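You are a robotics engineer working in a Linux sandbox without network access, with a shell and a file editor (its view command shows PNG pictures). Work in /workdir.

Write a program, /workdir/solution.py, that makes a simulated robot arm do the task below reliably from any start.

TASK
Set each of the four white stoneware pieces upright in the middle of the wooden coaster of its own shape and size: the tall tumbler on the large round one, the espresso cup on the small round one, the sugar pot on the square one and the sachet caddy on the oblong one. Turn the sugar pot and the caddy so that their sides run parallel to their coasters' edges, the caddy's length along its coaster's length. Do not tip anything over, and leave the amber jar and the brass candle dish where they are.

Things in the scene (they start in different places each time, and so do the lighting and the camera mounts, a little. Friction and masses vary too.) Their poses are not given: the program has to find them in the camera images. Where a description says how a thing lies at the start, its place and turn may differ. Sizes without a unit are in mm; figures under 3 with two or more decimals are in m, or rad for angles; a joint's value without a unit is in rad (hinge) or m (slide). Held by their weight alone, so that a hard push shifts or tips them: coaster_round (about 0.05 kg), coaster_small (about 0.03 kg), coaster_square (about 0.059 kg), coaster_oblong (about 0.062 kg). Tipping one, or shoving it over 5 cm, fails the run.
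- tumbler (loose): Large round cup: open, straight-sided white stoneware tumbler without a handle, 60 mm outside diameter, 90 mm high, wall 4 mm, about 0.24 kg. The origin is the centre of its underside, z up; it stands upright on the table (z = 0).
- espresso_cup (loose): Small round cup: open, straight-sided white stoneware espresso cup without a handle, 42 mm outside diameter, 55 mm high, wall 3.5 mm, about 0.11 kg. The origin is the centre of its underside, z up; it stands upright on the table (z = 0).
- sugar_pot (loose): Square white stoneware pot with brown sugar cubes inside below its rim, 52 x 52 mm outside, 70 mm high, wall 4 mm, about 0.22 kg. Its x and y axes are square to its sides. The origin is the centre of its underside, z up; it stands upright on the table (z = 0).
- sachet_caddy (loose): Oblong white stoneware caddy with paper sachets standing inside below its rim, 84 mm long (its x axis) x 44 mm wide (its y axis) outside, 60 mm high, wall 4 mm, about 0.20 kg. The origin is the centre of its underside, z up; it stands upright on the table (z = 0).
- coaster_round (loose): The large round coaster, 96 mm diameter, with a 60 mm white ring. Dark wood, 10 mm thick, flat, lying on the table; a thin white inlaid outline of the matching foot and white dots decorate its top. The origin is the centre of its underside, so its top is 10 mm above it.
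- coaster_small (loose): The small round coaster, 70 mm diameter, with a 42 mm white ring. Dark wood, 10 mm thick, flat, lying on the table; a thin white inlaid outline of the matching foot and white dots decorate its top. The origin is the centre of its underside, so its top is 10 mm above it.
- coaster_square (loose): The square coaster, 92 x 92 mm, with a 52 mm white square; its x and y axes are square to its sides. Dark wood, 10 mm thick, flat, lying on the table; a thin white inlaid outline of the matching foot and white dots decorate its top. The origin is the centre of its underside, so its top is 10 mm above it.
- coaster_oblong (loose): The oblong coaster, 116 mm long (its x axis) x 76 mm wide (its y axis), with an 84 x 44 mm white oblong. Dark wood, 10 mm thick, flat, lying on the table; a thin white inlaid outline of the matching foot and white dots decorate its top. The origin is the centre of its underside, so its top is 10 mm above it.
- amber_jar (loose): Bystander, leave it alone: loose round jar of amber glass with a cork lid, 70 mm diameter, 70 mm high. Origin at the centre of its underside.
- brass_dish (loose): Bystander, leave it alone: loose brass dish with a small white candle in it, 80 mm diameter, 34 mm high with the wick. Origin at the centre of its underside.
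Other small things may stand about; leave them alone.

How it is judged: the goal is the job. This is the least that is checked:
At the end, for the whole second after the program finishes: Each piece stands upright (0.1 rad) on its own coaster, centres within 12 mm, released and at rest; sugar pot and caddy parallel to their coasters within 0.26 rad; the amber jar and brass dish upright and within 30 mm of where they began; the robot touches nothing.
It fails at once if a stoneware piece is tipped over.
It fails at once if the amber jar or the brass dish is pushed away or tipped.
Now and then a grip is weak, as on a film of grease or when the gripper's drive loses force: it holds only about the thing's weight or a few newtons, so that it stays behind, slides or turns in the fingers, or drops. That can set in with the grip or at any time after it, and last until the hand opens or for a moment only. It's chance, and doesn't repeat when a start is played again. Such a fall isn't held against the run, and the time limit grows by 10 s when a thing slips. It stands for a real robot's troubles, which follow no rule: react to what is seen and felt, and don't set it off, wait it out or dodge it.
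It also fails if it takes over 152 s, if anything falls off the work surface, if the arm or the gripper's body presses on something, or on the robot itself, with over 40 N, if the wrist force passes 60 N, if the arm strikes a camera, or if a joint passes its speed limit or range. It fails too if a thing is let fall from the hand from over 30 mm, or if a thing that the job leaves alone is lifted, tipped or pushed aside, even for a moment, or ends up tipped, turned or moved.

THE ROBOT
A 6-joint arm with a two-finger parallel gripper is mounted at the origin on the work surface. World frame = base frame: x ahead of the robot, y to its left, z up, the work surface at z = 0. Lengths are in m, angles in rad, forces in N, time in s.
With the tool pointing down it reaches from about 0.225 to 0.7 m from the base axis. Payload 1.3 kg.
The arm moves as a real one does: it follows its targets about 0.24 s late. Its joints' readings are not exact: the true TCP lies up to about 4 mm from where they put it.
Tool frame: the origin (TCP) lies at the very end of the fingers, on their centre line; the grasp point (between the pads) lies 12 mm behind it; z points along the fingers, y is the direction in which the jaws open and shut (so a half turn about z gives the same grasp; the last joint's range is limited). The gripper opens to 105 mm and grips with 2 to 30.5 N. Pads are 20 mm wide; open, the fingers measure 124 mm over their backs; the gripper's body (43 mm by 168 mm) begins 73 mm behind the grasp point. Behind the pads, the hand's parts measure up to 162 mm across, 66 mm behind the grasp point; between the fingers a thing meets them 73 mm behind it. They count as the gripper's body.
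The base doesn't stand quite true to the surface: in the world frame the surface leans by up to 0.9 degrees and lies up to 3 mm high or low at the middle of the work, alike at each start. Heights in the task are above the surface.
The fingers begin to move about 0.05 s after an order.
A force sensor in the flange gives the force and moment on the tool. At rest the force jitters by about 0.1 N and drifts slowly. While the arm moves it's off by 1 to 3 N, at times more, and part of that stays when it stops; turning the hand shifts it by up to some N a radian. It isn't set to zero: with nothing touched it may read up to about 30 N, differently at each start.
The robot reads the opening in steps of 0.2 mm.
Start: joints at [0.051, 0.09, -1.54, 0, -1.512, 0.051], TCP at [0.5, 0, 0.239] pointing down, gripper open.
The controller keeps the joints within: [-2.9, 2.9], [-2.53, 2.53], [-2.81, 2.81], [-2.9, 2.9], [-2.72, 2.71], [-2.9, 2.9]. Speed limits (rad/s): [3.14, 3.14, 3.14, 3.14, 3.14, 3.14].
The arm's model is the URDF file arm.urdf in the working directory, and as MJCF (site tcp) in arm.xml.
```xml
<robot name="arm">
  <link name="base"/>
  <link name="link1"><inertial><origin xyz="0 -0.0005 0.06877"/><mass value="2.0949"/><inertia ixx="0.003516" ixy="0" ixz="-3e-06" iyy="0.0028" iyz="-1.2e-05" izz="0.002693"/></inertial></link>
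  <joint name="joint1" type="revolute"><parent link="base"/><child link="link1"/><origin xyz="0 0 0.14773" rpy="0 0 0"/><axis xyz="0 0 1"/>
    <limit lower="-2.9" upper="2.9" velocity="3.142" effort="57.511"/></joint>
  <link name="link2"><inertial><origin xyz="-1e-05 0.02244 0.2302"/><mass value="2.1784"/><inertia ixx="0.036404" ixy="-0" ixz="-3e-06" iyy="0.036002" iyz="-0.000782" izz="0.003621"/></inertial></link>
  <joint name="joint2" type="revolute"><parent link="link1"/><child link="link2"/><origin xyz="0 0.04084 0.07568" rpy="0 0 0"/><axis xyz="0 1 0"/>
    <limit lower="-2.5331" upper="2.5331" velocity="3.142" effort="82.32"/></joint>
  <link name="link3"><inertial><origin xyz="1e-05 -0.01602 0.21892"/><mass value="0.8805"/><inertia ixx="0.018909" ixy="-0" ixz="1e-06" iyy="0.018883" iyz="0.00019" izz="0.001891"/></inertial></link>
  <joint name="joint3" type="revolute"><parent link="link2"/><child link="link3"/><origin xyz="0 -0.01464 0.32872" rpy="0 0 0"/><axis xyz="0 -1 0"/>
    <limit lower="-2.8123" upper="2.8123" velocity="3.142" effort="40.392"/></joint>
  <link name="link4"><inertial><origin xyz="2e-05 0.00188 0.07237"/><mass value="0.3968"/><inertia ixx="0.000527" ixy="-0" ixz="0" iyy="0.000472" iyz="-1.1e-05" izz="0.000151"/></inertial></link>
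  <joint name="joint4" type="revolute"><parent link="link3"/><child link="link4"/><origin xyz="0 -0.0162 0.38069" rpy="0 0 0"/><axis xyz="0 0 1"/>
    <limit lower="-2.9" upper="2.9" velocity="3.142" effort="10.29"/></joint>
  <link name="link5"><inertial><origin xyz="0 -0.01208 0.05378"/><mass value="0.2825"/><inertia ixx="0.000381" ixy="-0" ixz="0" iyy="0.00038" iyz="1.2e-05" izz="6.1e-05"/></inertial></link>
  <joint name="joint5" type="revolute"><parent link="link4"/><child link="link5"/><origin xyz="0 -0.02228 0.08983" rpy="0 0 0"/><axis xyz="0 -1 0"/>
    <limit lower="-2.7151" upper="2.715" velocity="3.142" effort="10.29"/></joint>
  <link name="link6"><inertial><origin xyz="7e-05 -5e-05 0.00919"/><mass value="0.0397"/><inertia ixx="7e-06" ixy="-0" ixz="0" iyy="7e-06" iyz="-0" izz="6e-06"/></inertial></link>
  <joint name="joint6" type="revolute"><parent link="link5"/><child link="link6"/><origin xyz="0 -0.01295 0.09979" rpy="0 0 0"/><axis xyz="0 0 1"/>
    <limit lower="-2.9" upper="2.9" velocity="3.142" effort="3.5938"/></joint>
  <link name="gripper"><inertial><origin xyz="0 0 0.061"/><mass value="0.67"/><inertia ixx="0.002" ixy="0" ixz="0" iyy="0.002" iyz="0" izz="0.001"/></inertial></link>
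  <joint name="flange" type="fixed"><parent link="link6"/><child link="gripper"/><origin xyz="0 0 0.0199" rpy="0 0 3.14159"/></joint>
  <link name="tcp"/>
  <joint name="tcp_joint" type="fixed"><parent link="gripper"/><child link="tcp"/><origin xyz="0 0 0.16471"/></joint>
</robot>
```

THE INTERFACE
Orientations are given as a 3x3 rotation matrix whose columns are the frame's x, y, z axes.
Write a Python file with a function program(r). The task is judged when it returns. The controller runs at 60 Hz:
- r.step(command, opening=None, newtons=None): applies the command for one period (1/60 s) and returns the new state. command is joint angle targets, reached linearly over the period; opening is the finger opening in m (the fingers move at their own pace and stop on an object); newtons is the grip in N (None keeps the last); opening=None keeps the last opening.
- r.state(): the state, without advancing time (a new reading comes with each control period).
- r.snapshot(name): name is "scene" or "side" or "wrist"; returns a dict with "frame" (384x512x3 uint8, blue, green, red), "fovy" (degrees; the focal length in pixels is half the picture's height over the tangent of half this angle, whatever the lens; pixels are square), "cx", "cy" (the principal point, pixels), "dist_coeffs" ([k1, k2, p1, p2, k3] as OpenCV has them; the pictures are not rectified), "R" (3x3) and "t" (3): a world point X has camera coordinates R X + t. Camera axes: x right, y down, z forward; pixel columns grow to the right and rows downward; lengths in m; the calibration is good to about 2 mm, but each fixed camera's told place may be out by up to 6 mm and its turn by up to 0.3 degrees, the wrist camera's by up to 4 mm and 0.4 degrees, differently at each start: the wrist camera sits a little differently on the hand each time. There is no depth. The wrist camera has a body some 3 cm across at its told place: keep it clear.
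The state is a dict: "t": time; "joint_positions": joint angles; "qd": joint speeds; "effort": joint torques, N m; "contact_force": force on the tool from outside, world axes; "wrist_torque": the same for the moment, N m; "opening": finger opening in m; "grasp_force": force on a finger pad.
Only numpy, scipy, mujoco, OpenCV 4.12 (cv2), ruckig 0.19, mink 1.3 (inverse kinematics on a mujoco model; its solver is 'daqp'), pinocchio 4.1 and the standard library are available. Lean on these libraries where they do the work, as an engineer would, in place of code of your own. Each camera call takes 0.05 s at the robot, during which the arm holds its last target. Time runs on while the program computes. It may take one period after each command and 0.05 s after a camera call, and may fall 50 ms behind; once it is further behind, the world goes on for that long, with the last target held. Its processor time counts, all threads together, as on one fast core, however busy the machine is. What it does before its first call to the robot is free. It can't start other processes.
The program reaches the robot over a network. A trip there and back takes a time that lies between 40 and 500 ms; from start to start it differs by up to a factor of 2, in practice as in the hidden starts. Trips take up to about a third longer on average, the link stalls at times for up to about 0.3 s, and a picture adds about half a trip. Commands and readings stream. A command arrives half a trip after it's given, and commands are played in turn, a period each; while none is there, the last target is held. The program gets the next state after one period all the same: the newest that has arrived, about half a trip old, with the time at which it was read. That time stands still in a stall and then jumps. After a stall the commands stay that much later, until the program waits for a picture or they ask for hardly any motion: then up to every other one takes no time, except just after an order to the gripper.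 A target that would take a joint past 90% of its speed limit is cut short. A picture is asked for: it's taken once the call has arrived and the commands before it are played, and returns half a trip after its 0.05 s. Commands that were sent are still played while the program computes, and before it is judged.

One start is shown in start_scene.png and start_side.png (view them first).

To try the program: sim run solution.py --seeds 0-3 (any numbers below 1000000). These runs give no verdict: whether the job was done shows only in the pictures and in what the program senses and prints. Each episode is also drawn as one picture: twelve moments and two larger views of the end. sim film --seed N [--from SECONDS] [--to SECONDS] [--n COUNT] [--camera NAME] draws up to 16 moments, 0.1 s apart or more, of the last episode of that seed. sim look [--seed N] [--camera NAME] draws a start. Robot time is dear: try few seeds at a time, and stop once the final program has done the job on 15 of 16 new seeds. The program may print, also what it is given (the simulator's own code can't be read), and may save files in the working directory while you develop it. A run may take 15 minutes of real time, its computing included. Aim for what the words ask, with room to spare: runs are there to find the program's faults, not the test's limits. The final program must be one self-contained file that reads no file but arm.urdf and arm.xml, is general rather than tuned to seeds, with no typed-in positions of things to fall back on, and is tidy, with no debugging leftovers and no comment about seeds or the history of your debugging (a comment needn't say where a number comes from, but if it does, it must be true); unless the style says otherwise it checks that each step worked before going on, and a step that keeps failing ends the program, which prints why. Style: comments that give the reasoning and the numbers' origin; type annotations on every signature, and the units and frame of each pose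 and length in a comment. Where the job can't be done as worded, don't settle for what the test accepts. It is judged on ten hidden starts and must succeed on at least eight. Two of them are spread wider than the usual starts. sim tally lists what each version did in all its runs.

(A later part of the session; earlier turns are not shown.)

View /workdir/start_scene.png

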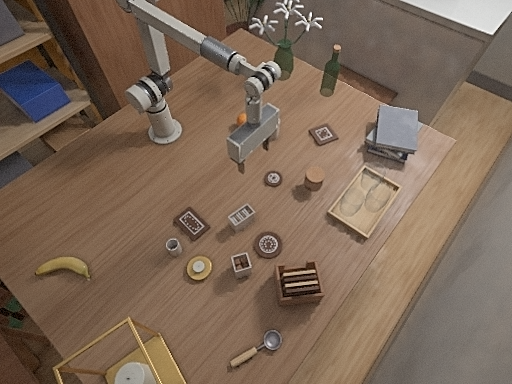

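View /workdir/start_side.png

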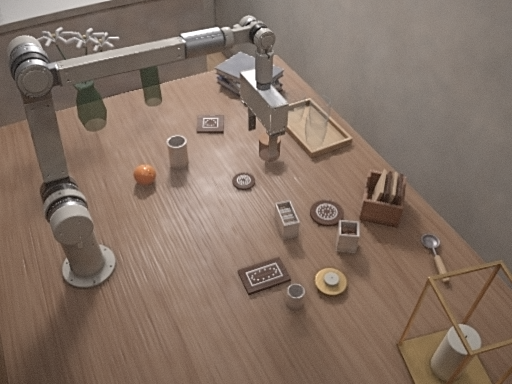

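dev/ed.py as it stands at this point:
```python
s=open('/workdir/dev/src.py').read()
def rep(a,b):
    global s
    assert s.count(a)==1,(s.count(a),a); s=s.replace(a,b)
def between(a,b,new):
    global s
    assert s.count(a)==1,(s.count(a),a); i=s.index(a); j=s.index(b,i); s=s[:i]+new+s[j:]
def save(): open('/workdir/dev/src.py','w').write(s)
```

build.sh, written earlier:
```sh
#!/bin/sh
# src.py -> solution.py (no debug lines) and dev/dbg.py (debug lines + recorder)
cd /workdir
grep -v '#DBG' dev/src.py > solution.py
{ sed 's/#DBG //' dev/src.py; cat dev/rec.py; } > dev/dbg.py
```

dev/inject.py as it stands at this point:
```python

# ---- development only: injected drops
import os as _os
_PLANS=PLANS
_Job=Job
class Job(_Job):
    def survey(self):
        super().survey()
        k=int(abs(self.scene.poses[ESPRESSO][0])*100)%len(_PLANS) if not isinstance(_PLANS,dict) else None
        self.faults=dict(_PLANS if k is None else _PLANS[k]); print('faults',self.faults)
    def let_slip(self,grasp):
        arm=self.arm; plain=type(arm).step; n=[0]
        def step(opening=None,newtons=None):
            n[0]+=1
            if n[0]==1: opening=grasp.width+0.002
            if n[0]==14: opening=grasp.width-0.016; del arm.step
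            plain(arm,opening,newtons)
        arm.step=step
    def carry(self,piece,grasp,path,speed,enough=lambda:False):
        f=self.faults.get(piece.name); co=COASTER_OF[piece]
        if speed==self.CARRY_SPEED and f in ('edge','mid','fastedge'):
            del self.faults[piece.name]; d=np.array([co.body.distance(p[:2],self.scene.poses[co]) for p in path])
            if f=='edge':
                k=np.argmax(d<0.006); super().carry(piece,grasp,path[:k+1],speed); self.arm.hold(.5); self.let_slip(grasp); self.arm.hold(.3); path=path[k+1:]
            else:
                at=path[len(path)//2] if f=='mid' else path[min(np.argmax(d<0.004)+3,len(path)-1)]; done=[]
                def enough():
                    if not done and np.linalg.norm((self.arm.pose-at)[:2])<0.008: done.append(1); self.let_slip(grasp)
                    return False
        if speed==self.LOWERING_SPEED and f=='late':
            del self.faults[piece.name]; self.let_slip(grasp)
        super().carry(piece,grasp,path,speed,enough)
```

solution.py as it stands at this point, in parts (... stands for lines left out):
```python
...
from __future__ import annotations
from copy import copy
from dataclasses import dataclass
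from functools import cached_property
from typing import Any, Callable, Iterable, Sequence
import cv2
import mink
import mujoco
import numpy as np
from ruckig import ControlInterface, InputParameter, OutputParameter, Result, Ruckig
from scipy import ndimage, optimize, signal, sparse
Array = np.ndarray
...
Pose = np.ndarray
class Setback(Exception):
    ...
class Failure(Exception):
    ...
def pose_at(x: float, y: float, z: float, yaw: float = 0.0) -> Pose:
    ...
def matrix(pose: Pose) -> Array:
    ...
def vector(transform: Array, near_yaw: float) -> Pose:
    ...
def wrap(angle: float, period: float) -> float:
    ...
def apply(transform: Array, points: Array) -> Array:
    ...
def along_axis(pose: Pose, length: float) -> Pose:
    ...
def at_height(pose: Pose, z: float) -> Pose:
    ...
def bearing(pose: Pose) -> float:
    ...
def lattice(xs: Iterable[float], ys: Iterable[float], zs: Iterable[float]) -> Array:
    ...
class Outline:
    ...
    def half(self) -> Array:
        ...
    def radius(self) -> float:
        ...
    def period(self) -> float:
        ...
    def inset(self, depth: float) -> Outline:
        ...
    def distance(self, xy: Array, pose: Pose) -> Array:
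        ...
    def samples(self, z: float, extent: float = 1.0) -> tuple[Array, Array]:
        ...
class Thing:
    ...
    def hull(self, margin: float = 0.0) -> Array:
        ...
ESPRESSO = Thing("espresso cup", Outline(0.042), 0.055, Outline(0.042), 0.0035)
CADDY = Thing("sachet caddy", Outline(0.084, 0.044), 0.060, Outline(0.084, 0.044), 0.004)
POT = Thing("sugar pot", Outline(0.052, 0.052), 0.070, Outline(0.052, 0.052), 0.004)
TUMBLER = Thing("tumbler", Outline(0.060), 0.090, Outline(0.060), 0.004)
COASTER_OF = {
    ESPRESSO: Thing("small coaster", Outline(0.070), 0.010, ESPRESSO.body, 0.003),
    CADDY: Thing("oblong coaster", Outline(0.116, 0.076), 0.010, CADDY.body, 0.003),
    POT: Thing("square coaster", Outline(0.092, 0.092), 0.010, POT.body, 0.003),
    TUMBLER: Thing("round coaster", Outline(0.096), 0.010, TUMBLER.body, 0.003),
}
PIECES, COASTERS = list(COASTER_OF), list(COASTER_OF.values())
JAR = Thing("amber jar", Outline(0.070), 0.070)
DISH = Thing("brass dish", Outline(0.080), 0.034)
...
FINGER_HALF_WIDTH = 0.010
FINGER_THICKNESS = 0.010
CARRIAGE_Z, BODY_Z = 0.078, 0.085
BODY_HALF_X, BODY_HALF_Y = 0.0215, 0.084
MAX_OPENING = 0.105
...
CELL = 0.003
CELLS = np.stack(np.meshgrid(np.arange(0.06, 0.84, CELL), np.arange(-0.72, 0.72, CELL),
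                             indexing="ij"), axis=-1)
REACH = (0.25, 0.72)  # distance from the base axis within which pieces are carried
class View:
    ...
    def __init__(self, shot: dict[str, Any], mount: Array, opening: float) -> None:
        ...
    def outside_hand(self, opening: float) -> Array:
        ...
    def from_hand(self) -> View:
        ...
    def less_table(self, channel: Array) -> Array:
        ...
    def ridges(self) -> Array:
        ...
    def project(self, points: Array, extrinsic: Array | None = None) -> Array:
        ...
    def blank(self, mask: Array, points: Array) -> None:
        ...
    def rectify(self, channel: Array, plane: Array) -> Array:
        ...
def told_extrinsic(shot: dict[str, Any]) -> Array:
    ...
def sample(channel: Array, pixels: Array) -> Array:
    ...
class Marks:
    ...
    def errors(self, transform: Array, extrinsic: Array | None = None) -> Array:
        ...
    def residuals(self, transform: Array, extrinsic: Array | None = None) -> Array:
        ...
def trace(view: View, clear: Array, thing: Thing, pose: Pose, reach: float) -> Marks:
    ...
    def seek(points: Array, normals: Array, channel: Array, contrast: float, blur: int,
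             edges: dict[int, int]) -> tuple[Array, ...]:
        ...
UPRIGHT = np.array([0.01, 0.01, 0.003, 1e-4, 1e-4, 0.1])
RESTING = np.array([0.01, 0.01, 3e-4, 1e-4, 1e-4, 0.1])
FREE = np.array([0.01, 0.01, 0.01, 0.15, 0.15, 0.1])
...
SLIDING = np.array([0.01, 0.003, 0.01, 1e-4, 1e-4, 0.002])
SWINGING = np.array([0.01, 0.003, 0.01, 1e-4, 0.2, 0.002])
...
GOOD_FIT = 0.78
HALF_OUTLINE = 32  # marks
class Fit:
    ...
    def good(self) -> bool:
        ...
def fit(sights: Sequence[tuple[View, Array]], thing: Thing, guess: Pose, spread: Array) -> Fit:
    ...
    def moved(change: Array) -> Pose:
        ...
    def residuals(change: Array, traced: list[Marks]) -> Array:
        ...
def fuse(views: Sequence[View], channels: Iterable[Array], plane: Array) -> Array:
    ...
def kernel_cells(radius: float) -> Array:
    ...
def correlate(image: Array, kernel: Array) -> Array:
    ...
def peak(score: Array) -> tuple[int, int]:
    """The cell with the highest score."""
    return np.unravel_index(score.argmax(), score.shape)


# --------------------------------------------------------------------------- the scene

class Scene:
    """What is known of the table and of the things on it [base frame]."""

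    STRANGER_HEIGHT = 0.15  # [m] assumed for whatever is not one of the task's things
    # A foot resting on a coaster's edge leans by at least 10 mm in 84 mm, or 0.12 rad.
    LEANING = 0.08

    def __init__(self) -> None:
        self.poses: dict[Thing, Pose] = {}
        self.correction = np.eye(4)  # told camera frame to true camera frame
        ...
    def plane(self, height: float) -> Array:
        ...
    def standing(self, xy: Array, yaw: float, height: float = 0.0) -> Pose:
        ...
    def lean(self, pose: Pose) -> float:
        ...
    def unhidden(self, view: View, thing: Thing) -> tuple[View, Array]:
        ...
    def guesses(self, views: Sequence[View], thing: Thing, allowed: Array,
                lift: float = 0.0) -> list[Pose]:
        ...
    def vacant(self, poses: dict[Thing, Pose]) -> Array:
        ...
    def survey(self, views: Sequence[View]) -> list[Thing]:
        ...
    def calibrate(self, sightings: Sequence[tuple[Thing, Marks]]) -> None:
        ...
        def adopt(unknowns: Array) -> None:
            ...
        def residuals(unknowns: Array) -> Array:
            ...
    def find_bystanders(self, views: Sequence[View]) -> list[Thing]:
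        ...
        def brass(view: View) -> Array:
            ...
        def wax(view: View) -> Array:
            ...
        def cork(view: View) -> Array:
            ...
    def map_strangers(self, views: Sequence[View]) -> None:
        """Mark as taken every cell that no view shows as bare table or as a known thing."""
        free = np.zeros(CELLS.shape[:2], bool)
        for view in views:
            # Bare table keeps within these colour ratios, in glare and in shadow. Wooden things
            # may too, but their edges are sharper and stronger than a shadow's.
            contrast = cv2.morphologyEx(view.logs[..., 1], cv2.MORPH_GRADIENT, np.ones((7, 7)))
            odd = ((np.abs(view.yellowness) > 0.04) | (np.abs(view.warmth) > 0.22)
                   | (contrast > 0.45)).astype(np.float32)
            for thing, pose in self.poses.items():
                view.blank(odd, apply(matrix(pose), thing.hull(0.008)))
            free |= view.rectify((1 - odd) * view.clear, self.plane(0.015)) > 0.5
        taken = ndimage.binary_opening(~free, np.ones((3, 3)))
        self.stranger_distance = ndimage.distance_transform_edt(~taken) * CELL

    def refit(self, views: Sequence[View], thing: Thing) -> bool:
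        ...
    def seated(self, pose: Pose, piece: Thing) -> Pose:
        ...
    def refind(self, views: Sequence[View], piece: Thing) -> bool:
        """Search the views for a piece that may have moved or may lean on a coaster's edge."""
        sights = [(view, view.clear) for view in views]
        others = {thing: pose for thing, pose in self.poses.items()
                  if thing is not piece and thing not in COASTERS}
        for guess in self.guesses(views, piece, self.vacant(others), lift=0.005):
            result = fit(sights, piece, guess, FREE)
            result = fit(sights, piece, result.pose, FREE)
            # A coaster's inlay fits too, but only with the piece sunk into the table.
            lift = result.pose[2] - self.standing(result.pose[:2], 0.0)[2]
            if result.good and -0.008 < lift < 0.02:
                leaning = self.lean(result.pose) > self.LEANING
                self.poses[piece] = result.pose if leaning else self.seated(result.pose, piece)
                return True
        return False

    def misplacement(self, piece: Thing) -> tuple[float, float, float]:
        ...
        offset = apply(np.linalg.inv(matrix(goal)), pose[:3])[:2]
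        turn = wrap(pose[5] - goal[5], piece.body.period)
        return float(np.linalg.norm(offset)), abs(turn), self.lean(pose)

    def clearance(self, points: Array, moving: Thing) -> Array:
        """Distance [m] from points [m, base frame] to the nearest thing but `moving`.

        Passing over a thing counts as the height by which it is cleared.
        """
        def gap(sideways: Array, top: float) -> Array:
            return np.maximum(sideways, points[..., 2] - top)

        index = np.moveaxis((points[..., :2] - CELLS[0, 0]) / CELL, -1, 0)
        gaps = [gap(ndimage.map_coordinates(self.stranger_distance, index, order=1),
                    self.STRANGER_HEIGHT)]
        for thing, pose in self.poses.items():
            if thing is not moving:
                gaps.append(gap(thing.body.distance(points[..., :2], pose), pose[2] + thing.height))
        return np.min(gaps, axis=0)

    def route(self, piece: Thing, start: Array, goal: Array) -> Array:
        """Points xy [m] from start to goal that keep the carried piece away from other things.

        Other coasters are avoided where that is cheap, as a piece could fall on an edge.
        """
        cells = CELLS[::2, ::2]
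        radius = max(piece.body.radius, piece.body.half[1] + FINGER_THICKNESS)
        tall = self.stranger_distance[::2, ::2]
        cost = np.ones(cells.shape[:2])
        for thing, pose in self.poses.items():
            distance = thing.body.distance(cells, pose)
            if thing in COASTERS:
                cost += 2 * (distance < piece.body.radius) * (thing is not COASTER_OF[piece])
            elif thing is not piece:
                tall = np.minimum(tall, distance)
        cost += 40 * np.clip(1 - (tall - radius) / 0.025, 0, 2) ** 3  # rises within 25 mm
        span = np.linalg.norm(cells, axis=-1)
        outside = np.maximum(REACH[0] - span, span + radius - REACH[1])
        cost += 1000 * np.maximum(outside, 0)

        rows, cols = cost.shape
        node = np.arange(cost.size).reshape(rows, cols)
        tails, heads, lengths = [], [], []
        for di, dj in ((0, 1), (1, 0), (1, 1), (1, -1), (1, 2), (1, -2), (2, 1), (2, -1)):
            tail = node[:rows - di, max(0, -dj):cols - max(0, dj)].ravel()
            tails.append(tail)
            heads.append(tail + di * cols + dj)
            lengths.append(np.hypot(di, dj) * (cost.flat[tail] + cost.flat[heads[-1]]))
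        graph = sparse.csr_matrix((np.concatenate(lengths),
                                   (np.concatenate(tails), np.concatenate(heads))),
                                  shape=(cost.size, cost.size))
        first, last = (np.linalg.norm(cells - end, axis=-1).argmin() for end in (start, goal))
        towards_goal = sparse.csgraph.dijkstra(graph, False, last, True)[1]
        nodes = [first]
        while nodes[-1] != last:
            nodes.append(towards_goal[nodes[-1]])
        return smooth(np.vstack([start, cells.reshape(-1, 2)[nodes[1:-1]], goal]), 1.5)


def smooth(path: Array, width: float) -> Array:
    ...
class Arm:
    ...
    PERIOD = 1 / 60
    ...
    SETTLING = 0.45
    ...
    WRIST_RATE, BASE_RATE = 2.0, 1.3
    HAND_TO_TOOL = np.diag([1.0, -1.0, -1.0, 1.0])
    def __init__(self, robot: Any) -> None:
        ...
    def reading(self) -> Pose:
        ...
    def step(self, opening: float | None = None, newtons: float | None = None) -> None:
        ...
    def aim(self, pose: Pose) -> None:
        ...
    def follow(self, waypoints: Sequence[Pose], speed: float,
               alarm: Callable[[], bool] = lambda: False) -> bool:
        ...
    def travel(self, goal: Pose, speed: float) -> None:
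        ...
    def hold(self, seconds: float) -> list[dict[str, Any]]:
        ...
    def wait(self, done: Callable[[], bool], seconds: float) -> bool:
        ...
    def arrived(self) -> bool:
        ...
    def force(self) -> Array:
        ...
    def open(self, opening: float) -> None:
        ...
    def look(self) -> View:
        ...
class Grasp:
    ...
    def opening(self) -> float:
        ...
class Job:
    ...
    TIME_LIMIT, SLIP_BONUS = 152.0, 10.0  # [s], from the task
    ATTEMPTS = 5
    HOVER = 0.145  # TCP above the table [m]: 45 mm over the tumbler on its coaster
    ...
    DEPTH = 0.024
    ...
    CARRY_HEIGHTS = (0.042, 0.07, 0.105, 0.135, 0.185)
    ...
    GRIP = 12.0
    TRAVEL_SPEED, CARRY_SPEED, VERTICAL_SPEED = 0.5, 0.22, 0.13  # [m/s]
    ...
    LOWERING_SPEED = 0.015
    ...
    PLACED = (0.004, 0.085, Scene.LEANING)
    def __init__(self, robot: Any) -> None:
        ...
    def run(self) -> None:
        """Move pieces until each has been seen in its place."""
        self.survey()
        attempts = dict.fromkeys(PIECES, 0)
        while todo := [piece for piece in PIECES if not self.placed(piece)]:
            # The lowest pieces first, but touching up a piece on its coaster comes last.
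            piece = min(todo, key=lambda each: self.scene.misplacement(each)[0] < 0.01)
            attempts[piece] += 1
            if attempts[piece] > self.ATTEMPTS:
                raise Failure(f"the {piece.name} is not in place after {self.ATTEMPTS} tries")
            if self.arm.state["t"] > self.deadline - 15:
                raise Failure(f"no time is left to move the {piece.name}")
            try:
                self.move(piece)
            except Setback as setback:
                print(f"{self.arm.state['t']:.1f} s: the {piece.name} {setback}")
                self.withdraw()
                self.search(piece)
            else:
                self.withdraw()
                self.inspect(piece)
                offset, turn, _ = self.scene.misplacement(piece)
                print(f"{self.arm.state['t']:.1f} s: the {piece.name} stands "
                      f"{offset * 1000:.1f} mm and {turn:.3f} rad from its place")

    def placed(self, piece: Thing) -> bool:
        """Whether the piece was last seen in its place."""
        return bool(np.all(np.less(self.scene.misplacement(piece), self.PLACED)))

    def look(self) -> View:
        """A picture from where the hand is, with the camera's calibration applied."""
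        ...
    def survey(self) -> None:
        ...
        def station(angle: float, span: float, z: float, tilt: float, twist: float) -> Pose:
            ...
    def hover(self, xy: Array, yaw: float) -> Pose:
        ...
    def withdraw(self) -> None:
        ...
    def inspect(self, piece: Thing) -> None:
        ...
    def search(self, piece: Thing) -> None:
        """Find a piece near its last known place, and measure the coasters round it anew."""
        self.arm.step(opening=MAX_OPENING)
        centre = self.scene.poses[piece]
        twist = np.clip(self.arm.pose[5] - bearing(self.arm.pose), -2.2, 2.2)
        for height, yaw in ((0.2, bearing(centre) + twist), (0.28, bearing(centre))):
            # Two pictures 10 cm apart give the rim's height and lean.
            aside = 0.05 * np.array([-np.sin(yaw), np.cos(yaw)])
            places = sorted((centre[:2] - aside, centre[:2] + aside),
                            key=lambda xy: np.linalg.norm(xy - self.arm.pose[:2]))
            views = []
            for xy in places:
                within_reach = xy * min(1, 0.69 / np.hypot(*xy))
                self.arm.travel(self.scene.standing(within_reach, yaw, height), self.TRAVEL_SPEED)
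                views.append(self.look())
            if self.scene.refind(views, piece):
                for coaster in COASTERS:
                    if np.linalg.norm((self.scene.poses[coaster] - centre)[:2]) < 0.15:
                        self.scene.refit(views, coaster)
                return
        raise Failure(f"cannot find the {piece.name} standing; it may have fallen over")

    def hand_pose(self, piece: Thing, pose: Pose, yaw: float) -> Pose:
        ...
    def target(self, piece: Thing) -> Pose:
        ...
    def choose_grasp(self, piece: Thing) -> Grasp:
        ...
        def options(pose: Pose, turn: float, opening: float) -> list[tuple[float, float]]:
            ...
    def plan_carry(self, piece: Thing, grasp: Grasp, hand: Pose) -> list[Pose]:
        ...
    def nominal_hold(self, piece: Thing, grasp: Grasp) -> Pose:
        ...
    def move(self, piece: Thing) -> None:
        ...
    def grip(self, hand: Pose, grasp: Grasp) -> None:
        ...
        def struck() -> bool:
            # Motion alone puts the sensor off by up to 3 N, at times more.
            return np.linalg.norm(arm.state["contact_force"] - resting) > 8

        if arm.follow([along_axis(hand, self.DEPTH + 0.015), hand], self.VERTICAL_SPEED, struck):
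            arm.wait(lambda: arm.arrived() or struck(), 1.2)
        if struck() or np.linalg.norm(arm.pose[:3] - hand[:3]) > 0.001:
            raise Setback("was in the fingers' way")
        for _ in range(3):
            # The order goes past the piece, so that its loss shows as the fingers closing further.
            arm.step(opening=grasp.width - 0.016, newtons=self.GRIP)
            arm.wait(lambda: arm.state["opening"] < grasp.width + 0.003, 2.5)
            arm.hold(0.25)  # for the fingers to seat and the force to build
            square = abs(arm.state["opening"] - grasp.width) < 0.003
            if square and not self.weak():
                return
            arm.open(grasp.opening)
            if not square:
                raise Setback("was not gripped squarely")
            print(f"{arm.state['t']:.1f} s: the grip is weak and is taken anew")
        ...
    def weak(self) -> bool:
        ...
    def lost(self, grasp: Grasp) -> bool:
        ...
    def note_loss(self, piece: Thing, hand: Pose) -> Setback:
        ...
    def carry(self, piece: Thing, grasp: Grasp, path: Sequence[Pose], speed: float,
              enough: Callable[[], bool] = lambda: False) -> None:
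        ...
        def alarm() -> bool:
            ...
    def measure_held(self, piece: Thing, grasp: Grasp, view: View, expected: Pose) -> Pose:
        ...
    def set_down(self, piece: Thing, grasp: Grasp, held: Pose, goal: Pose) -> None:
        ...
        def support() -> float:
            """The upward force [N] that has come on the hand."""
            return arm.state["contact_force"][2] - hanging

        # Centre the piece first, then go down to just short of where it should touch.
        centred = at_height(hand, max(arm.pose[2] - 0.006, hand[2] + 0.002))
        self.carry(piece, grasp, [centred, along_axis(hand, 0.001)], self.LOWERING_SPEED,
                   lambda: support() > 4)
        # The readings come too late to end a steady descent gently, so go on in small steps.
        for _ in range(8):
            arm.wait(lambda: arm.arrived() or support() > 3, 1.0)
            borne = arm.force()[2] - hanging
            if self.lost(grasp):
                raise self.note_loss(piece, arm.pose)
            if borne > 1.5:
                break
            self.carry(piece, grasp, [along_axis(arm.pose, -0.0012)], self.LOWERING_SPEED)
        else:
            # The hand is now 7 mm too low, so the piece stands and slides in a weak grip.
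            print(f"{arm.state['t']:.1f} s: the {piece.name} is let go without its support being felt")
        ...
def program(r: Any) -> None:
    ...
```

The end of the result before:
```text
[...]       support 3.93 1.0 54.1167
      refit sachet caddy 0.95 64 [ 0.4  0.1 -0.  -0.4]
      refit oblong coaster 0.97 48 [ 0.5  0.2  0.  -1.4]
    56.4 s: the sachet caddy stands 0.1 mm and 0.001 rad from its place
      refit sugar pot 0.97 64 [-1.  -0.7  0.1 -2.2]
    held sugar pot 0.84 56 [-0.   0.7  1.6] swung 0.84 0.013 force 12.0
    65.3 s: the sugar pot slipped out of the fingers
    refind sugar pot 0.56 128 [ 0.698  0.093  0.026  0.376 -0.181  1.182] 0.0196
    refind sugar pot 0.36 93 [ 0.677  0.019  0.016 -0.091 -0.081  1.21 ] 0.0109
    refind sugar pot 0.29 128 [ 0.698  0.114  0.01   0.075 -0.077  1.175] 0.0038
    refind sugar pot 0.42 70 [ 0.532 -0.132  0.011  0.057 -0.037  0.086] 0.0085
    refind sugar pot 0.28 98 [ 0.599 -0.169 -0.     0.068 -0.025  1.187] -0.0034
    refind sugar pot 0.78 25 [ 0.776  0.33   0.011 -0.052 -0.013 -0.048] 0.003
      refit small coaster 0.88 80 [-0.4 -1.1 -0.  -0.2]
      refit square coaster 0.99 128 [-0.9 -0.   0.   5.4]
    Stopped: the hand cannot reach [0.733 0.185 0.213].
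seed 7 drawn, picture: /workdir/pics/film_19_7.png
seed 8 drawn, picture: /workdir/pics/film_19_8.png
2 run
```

```bash
cd /workdir; python - <<'E'
import pickle,cv2,numpy as np
rows=[]
for f,k in (('217916eea',4),('217916477',4),('2179160d0',4),('217916526',4)):
    S,l=pickle.load(open(f'data/r{f}.pkl','rb')); rows.append(np.hstack([x['frame'] for x in S[-4:]]))
cv2.imwrite('/tmp/s.png',np.vstack(rows))
E
```

View /tmp/s.png

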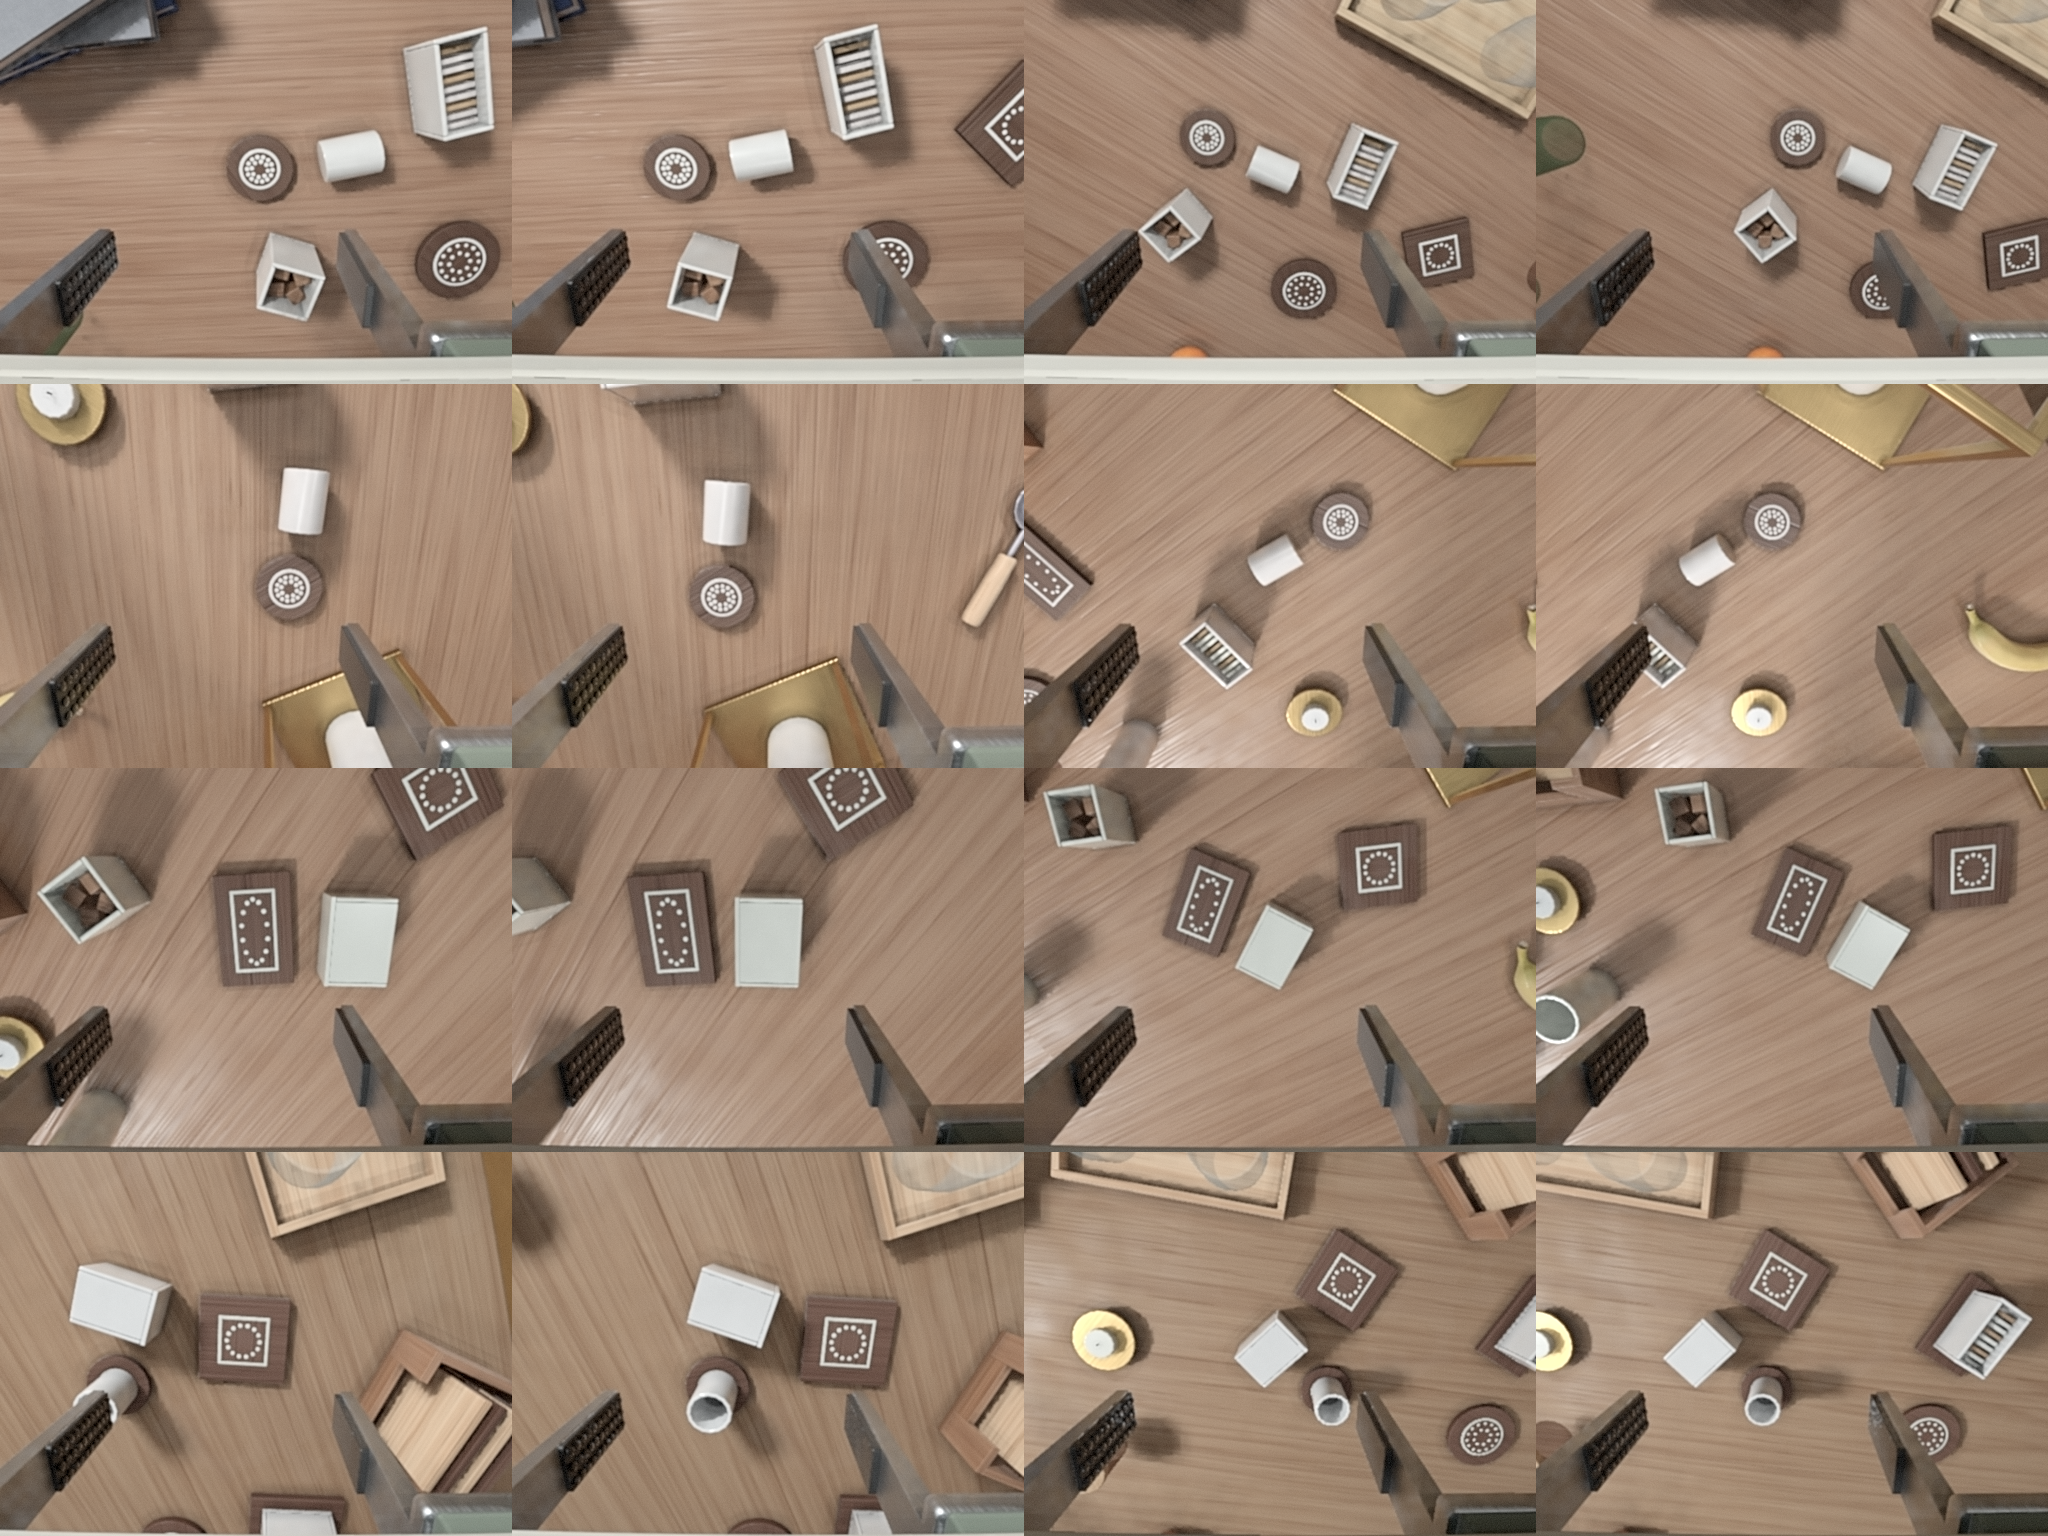

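```bash
cd /workdir; python - <<'E'
import sys; sys.path.insert(0,'dev')
from ed import *
rep("        Other coasters are avoided where that is cheap, as a piece could fall on an edge.\n","        A piece that falls on a coaster's edge may topple, so edges are crossed seldom and squarely.\n")
rep("cost += 2 * (distance < piece.body.radius) * (thing is not COASTER_OF[piece])","cost += 6 * ((distance > -0.005) & (distance < piece.body.radius + 0.005))")
rep('''        for guess in self.guesses(views, piece, self.vacant(others), lift=0.005):
''','''        near = np.linalg.norm(CELLS - self.poses[piece][:2], axis=-1) < 0.15
        for guess in self.guesses(views, piece, near & self.vacant(others), lift=0.005):
''')
rep("if result.good and -0.008 < lift < 0.02:","if result.good and result.count > 2 * HALF_OUTLINE and -0.008 < lift < 0.02:")
rep("    STRANGER_HEIGHT = 0.15  # [m] assumed for whatever is not one of the task's things\n","")
between('''        Passing over a thing counts''','''        return np.min(gaps''','''        Passing over a known thing counts as the height by which it is cleared. Anything else
        may be of any height.
        """
        index = np.moveaxis((points[..., :2] - CELLS[0, 0]) / CELL, -1, 0)
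        gaps = [ndimage.map_coordinates(self.stranger_distance, index, order=1)]
        for thing, pose in self.poses.items():
            if thing is not moving:
                above = points[..., 2] - pose[2] - thing.height
                gaps.append(np.maximum(thing.body.distance(points[..., :2], pose), above))
''')
rep("(contrast > 0.45)","(contrast > 0.55)")
between('''        for height, yaw in ((0.2, bearing''','''            if self.scene.refind''','''        # Two pictures 10 cm apart give the rim's height and lean. The second is taken further
        # in, where nothing tall stands.
        middle = np.mean([pose[:2] for pose in self.scene.poses.values()], axis=0)
        inward = 0.7 * middle - centre[:2]
        places = [centre[:2], centre[:2] + 0.1 * inward / np.linalg.norm(inward)]
        for height, turn in ((0.2, twist), (0.26, 0.0)):
            views = []
            for x, y in places:
                angle, span = np.arctan2(y, x), np.clip(np.hypot(x, y), REACH[0], 0.69)
                xy = span * np.array([np.cos(angle), np.sin(angle)])
                self.arm.travel(self.scene.standing(xy, angle + turn, height), self.TRAVEL_SPEED)
                views.append(self.look())
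''')
between('''            else:
                self.withdraw()
                self.inspect''','''    def placed(''','''            else:
                self.withdraw()
                self.inspect(piece)
            offset, turn, _ = self.scene.misplacement(piece)
            self.say(f"the {piece.name} stands {offset * 1000:.1f} mm and {turn:.3f} rad "
                     "from its place")

    def say(self, news: str) -> None:
        """Print news with the robot's time."""
        print(f"{self.arm.state['t']:5.1f} s: {news}")

''')
rep('''print(f"{self.arm.state['t']:.1f} s: the {piece.name} {setback}")''','''self.say(f"the {piece.name} {setback}")''')
rep('''print(f"{arm.state['t']:.1f} s: the grip is weak and is taken anew")''','''self.say("the grip is weak and is taken anew")''')
rep('''print(f"{arm.state['t']:.1f} s: the {piece.name} is let go without its support being felt")''','''self.say(f"the {piece.name} is let go without its support being felt")''')
rep("self.deadline - 15","self.deadline - 16")
save()
s=open('dev/inject.py').read()
s=s.replace("self.arm.hold(.5); self.let_slip(grasp); self.arm.hold(.3); path=path[k+1:]","a=self.arm; p=a.pose; a.hold(.4); a.follow([at_height(p,p[2]-0.031)],.06); a.hold(.5); a.open(grasp.opening); a.follow([at_height(p,p[2]+.01)],.05); a.hold(.3); a.step(opening=grasp.width-.016); a.hold(.8); path=[a.pose+1e-4]")
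open('dev/inject.py','w').write(s)
E
sh dev/build.sh
cat > dev/mk.sh <<'E'
{ sed 's/#DBG //' dev/src.py; echo "PLANS=$2"; cat dev/inject.py dev/rec.py; } > dev/$1.py
E
sh dev/mk.sh inj1 "{'espresso cup':'edge','tumbler':'edge','sugar pot':'late'}"; sh dev/mk.sh inj2 "{'sachet caddy':'edge','sugar pot':'edge','tumbler':'mid'}"
(sim run dev/inj1.py --seeds 9 > /tmp/a.txt &  sim run dev/inj2.py --seeds 10 > /tmp/b.txt; wait); cat /tmp/a.txt /tmp/b.txt
```

```text
seed 9: ran (124.51 s, 1.21 s of it while the program computed)
  peaks (forces smoothed over 0.04 s; joint_speed as a share of its limit): {'wrist_N': 5.5, 'joint_speed': 0.63}
  printed:
    data/r218118b5f.pkl
    brass dish [0.627 0.336] 0.22612618834184214 0.01 [0.624 0.306]
    amber jar [ 0.639 -0.099] 0.40718231533682087 0.05 [0.252 0.267]
    faults {'espresso cup': 'edge', 'tumbler': 'edge', 'sugar pot': 'late'}
      refit espresso cup 0.98 64 [-1.3 -1.6 -0.1 -0.3]
    held espresso cup 0.76 63 [-1.3  0.6  0. ] swung 0.77 0.022 force 12.0
     28.2 s: the espresso cup slipped out of the fingers
    refind espresso cup 0.98 111 [ 0.666  0.01   0.019 -0.226 -0.418  0.266] 0.0135
      refit small coaster 0.94 52 [-0.7 -1.   0.  -0. ]
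     32.1 s: the espresso cup stands 36.8 mm and 0.000 rad from its place
    held espresso cup 0.75 64 [ 1.8  0.3 -4.1] swung 0.77 -0.051 force 11.9
    held espresso cup 0.7 64 [ 2.   0.1 -3.6] swung 0.72 -0.056 force 11.9
      refit small coaster 0.9 55 [-1.6 -0.6 -0.  -0. ]
      support 0.07 1.0 43.4083
      support 0.57 -0.2 44.3
      support 3.59 -1.4 45.05
      refit espresso cup 0.97 64 [-1.3  0.6 -0.1  1. ]
      refit small coaster 0.93 46 [ 1.3 -0.6  0.   0.1]
     47.4 s: the espresso cup stands 2.9 mm and 0.000 rad from its place
      refit sachet caddy 0.83 64 [-0.9  0.3  0.3  0.1]
    held sachet caddy 0.88 40 [0.3 0.8 1.3] swung 0.88 -0.034 force 12.0
    held sachet caddy 0.88 40 [-0.   0.8  1.1] swung 0.89 0.012 force 12.0
      refit oblong coaster 0.98 45 [-1.2 -0.4 -0.   0.1]
      support 0.55 1.0 60.9167
      support 2.01 -0.2 61.9
      refit sachet caddy 0.93 64 [ 1.4  0.7  0.3 -0.1]
      refit oblong coaster 0.98 47 [0.3 0.1 0.  2.7]
     64.2 s: the sachet caddy stands 1.3 mm and 0.003 rad from its place
      refit sugar pot 0.98 64 [-0.9 -1.2  0.1 -2.3]
    held sugar pot 0.79 56 [-0.   0.8  1.1] swung 0.79 0.012 force 12.0
    held sugar pot 0.9 57 [-0.2  0.9  1.5] swung 0.93 0.031 force 12.0
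      refit square coaster 0.93 51 [-2.  -0.3 -0.  -0.6]
     75.8 s: the sugar pot slipped out of the fingers
    refind sugar pot 0.96 128 [ 0.649 -0.205  0.016  0.015 -0.002  0.123] 0.0121
      refit square coaster 0.86 44 [0.9 0.3 0.1 3.5]
     79.7 s: the sugar pot stands 9.5 mm and 0.042 rad from its place
      refit tumbler 0.96 64 [-0.3 -0.   0.1  0. ]
    held tumbler 0.81 59 [-0.1  1.3  0.7] swung 0.8 0.007 force 12.0
     91.9 s: the tumbler slipped out of the fingers
    refind tumbler 0.97 128 [ 0.489 -0.132  0.012 -0.256  0.052 -0.025] 0.0088
      refit round coaster 0.92 112 [ 0.2 -0.2  0.2 -0. ]
     95.5 s: the tumbler stands 56.7 mm and 0.000 rad from its place
    held tumbler 0.82 62 [-4.2  1.5 -2.7] swung 0.82 -0.045 force 12.0
    held tumbler 0.83 62 [-4.2  1.6 -2.9] swung 0.82 -0.041 force 12.0
      refit round coaster 0.95 64 [-1. -0.  0. -0.]
      support 0.33 1.0 105.65
      support 0.19 -0.2 106.5917
      support 2.76 -1.4 107.7917
      refit tumbler 0.94 64 [ 2.3 -0.8 -0.1  0.2]
      refit round coaster 0.94 41 [-0.3 -0.  -0.   0. ]
    109.9 s: the tumbler stands 2.7 mm and 0.000 rad from its place
      refit sugar pot 0.96 64 [-0.4  0.3  0.2  0.2]
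    held sugar pot 0.94 56 [0.9 0.9 2.3] swung 0.94 0.012 force 12.0
    held sugar pot 0.9 56 [0.8 0.9 2.1] swung 0.93 0.024 force 12.0
      refit square coaster 0.94 51 [-1.  -0.1 -0.   2.4]
      support 1.53 1.0 120.6417
      refit sugar pot 0.94 64 [0.7 0.5 0.2 7. ]
      refit square coaster 0.94 50 [ 0.7  0.5  0.  -8.6]
    123.0 s: the sugar pot stands 0.0 mm and 0.016 rad from its place
    All four pieces stand on their coasters.
seed 9 drawn, picture: /workdir/pics/film_21_9.png
1 run
seed 10: ran (120.68 s, 1.0 s of it while the program computed)
  peaks (forces smoothed over 0.04 s; joint_speed as a share of its limit): {'wrist_N': 5.97, 'joint_speed': 0.62}
  printed:
    data/r218118289.pkl
    brass dish [ 0.423 -0.129] 0.38329508766201303 0.01 [0.222 0.249]
    amber jar [ 0.519 -0.015] 0.42656961336022853 0.08 [ 0.531 -0.081]
    faults {'sachet caddy': 'edge', 'sugar pot': 'edge', 'tumbler': 'mid'}
      refit espresso cup 0.96 64 [-1.9  0.1  0.  -0.1]
    held espresso cup 0.82 60 [-0.1  1.5  1.7] swung 0.82 0.028 force 12.0
    held espresso cup 0.77 60 [-0.3  1.4  1.4] swung 0.75 0.006 force 12.0
      refit small coaster 0.93 63 [-1.   0.1 -0.   0.1]
      support 0.55 1.0 28.525
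      support 5.27 -0.2 29.3833
      refit espresso cup 0.97 64 [ 1.7  0.1  0.  -0.1]
      refit small coaster 0.93 44 [-0.1 -0.2 -0.   0. ]
     31.8 s: the espresso cup stands 1.8 mm and 0.000 rad from its place
      refit sachet caddy 0.96 64 [-0.9 -0.7  0.2 -2.3]
    held sachet caddy 0.91 39 [0.3 0.6 2.5] swung 0.91 -0.005 force 12.0
     43.8 s: the sachet caddy slipped out of the fingers
    refind sachet caddy 0.96 128 [ 0.585  0.237  0.019  0.135 -0.208  1.505] 0.012
      refit oblong coaster 0.86 85 [-0.5 -0.7  0.3  5.6]
     47.6 s: the sachet caddy stands 55.7 mm and 0.592 rad from its place
    held sachet caddy 0.94 40 [-2.4  0.4 -2.6] swung 0.98 -0.063 force 12.0
    held sachet caddy 0.99 39 [-1.8  0.4 -0.4] swung 0.98 -0.004 force 12.0
      refit oblong coaster 0.98 45 [-1.2 -1.  -0.   2.7]
      support 1.47 1.0 57.875
      support 3.79 -0.2 58.5167
      refit sachet caddy 0.96 64 [ 1.1 -0.  -0.1  3.3]
      refit oblong coaster 0.98 48 [ 0.1  0.1  0.  -3.9]
     60.8 s: the sachet caddy stands 1.1 mm and 0.007 rad from its place
      refit sugar pot 0.95 64 [-1.  -0.7  0.2 -2.4]
    held sugar pot 0.74 56 [-0.3  0.7  0.9] swung 0.74 0.021 force 12.0
     75.2 s: the sugar pot slipped out of the fingers
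    refind sugar pot 0.97 102 [ 0.536 -0.251  0.016  0.009 -0.     1.264] 0.0124
      refit square coaster 0.89 104 [-1.  -0.5 -0.  -5.9]
     78.9 s: the sugar pot stands 44.0 mm and 0.072 rad from its place
      refit sugar pot 0.95 64 [-0.3  0.   0.2  6.8]
    held sugar pot 0.88 56 [0.  1.  2.1] swung 0.91 0.031 force 12.0
    held sugar pot 0.89 56 [-0.   0.9  1.9] swung 0.9 0.026 force 12.0
      refit square coaster 0.84 48 [-0.9  1.4  0.   7.6]
      support 4.82 1.0 90.2
      refit sugar pot 0.93 64 [ 0.6 -0.7  0.2  3.1]
      refit square coaster 0.97 49 [  1.8  -0.4   0.  -22.1]
     92.5 s: the sugar pot stands 1.3 mm and 0.025 rad from its place
      refit tumbler 0.97 64 [-1.7 -0.2 -0.1 -0.1]
    held tumbler 0.9 59 [-0.4  1.2  0.3] swung 0.9 0.02 force 12.0
    100.2 s: the tumbler slipped out of the fingers
    refind tumbler 0.96 128 [ 0.661 -0.046  0.007  0.011 -0.006  0.244] 0.0016
      refit round coaster 0.9 128 [-0.8 -0.5  0.3 -0. ]
    104.0 s: the tumbler stands 126.9 mm and 0.000 rad from its place
      refit tumbler 0.97 64 [-0.7  0.1 -0.   0. ]
    held tumbler 0.88 60 [-0.6  1.1  0.3] swung 0.88 -0.001 force 12.0
    held tumbler 0.83 58 [-0.4  1.2  0.3] swung 0.82 0.013 force 12.0
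      refit round coaster 0.95 57 [-1.  -0.7 -0.  -0. ]
      support 0.18 1.0 115.1833
      support 0.3 -0.2 115.9167
      support 3.59 -1.4 116.9667
      refit tumbler 0.97 64 [ 0.7 -0.1 -0.3  0.2]
      refit round coaster 0.95 41 [-0.   0.5 -0.  -0. ]
    119.2 s: the tumbler stands 1.0 mm and 0.000 rad from its place
    All four pieces stand on their coasters.
seed 10 drawn, picture: /workdir/pics/film_20_10.png
1 run
```

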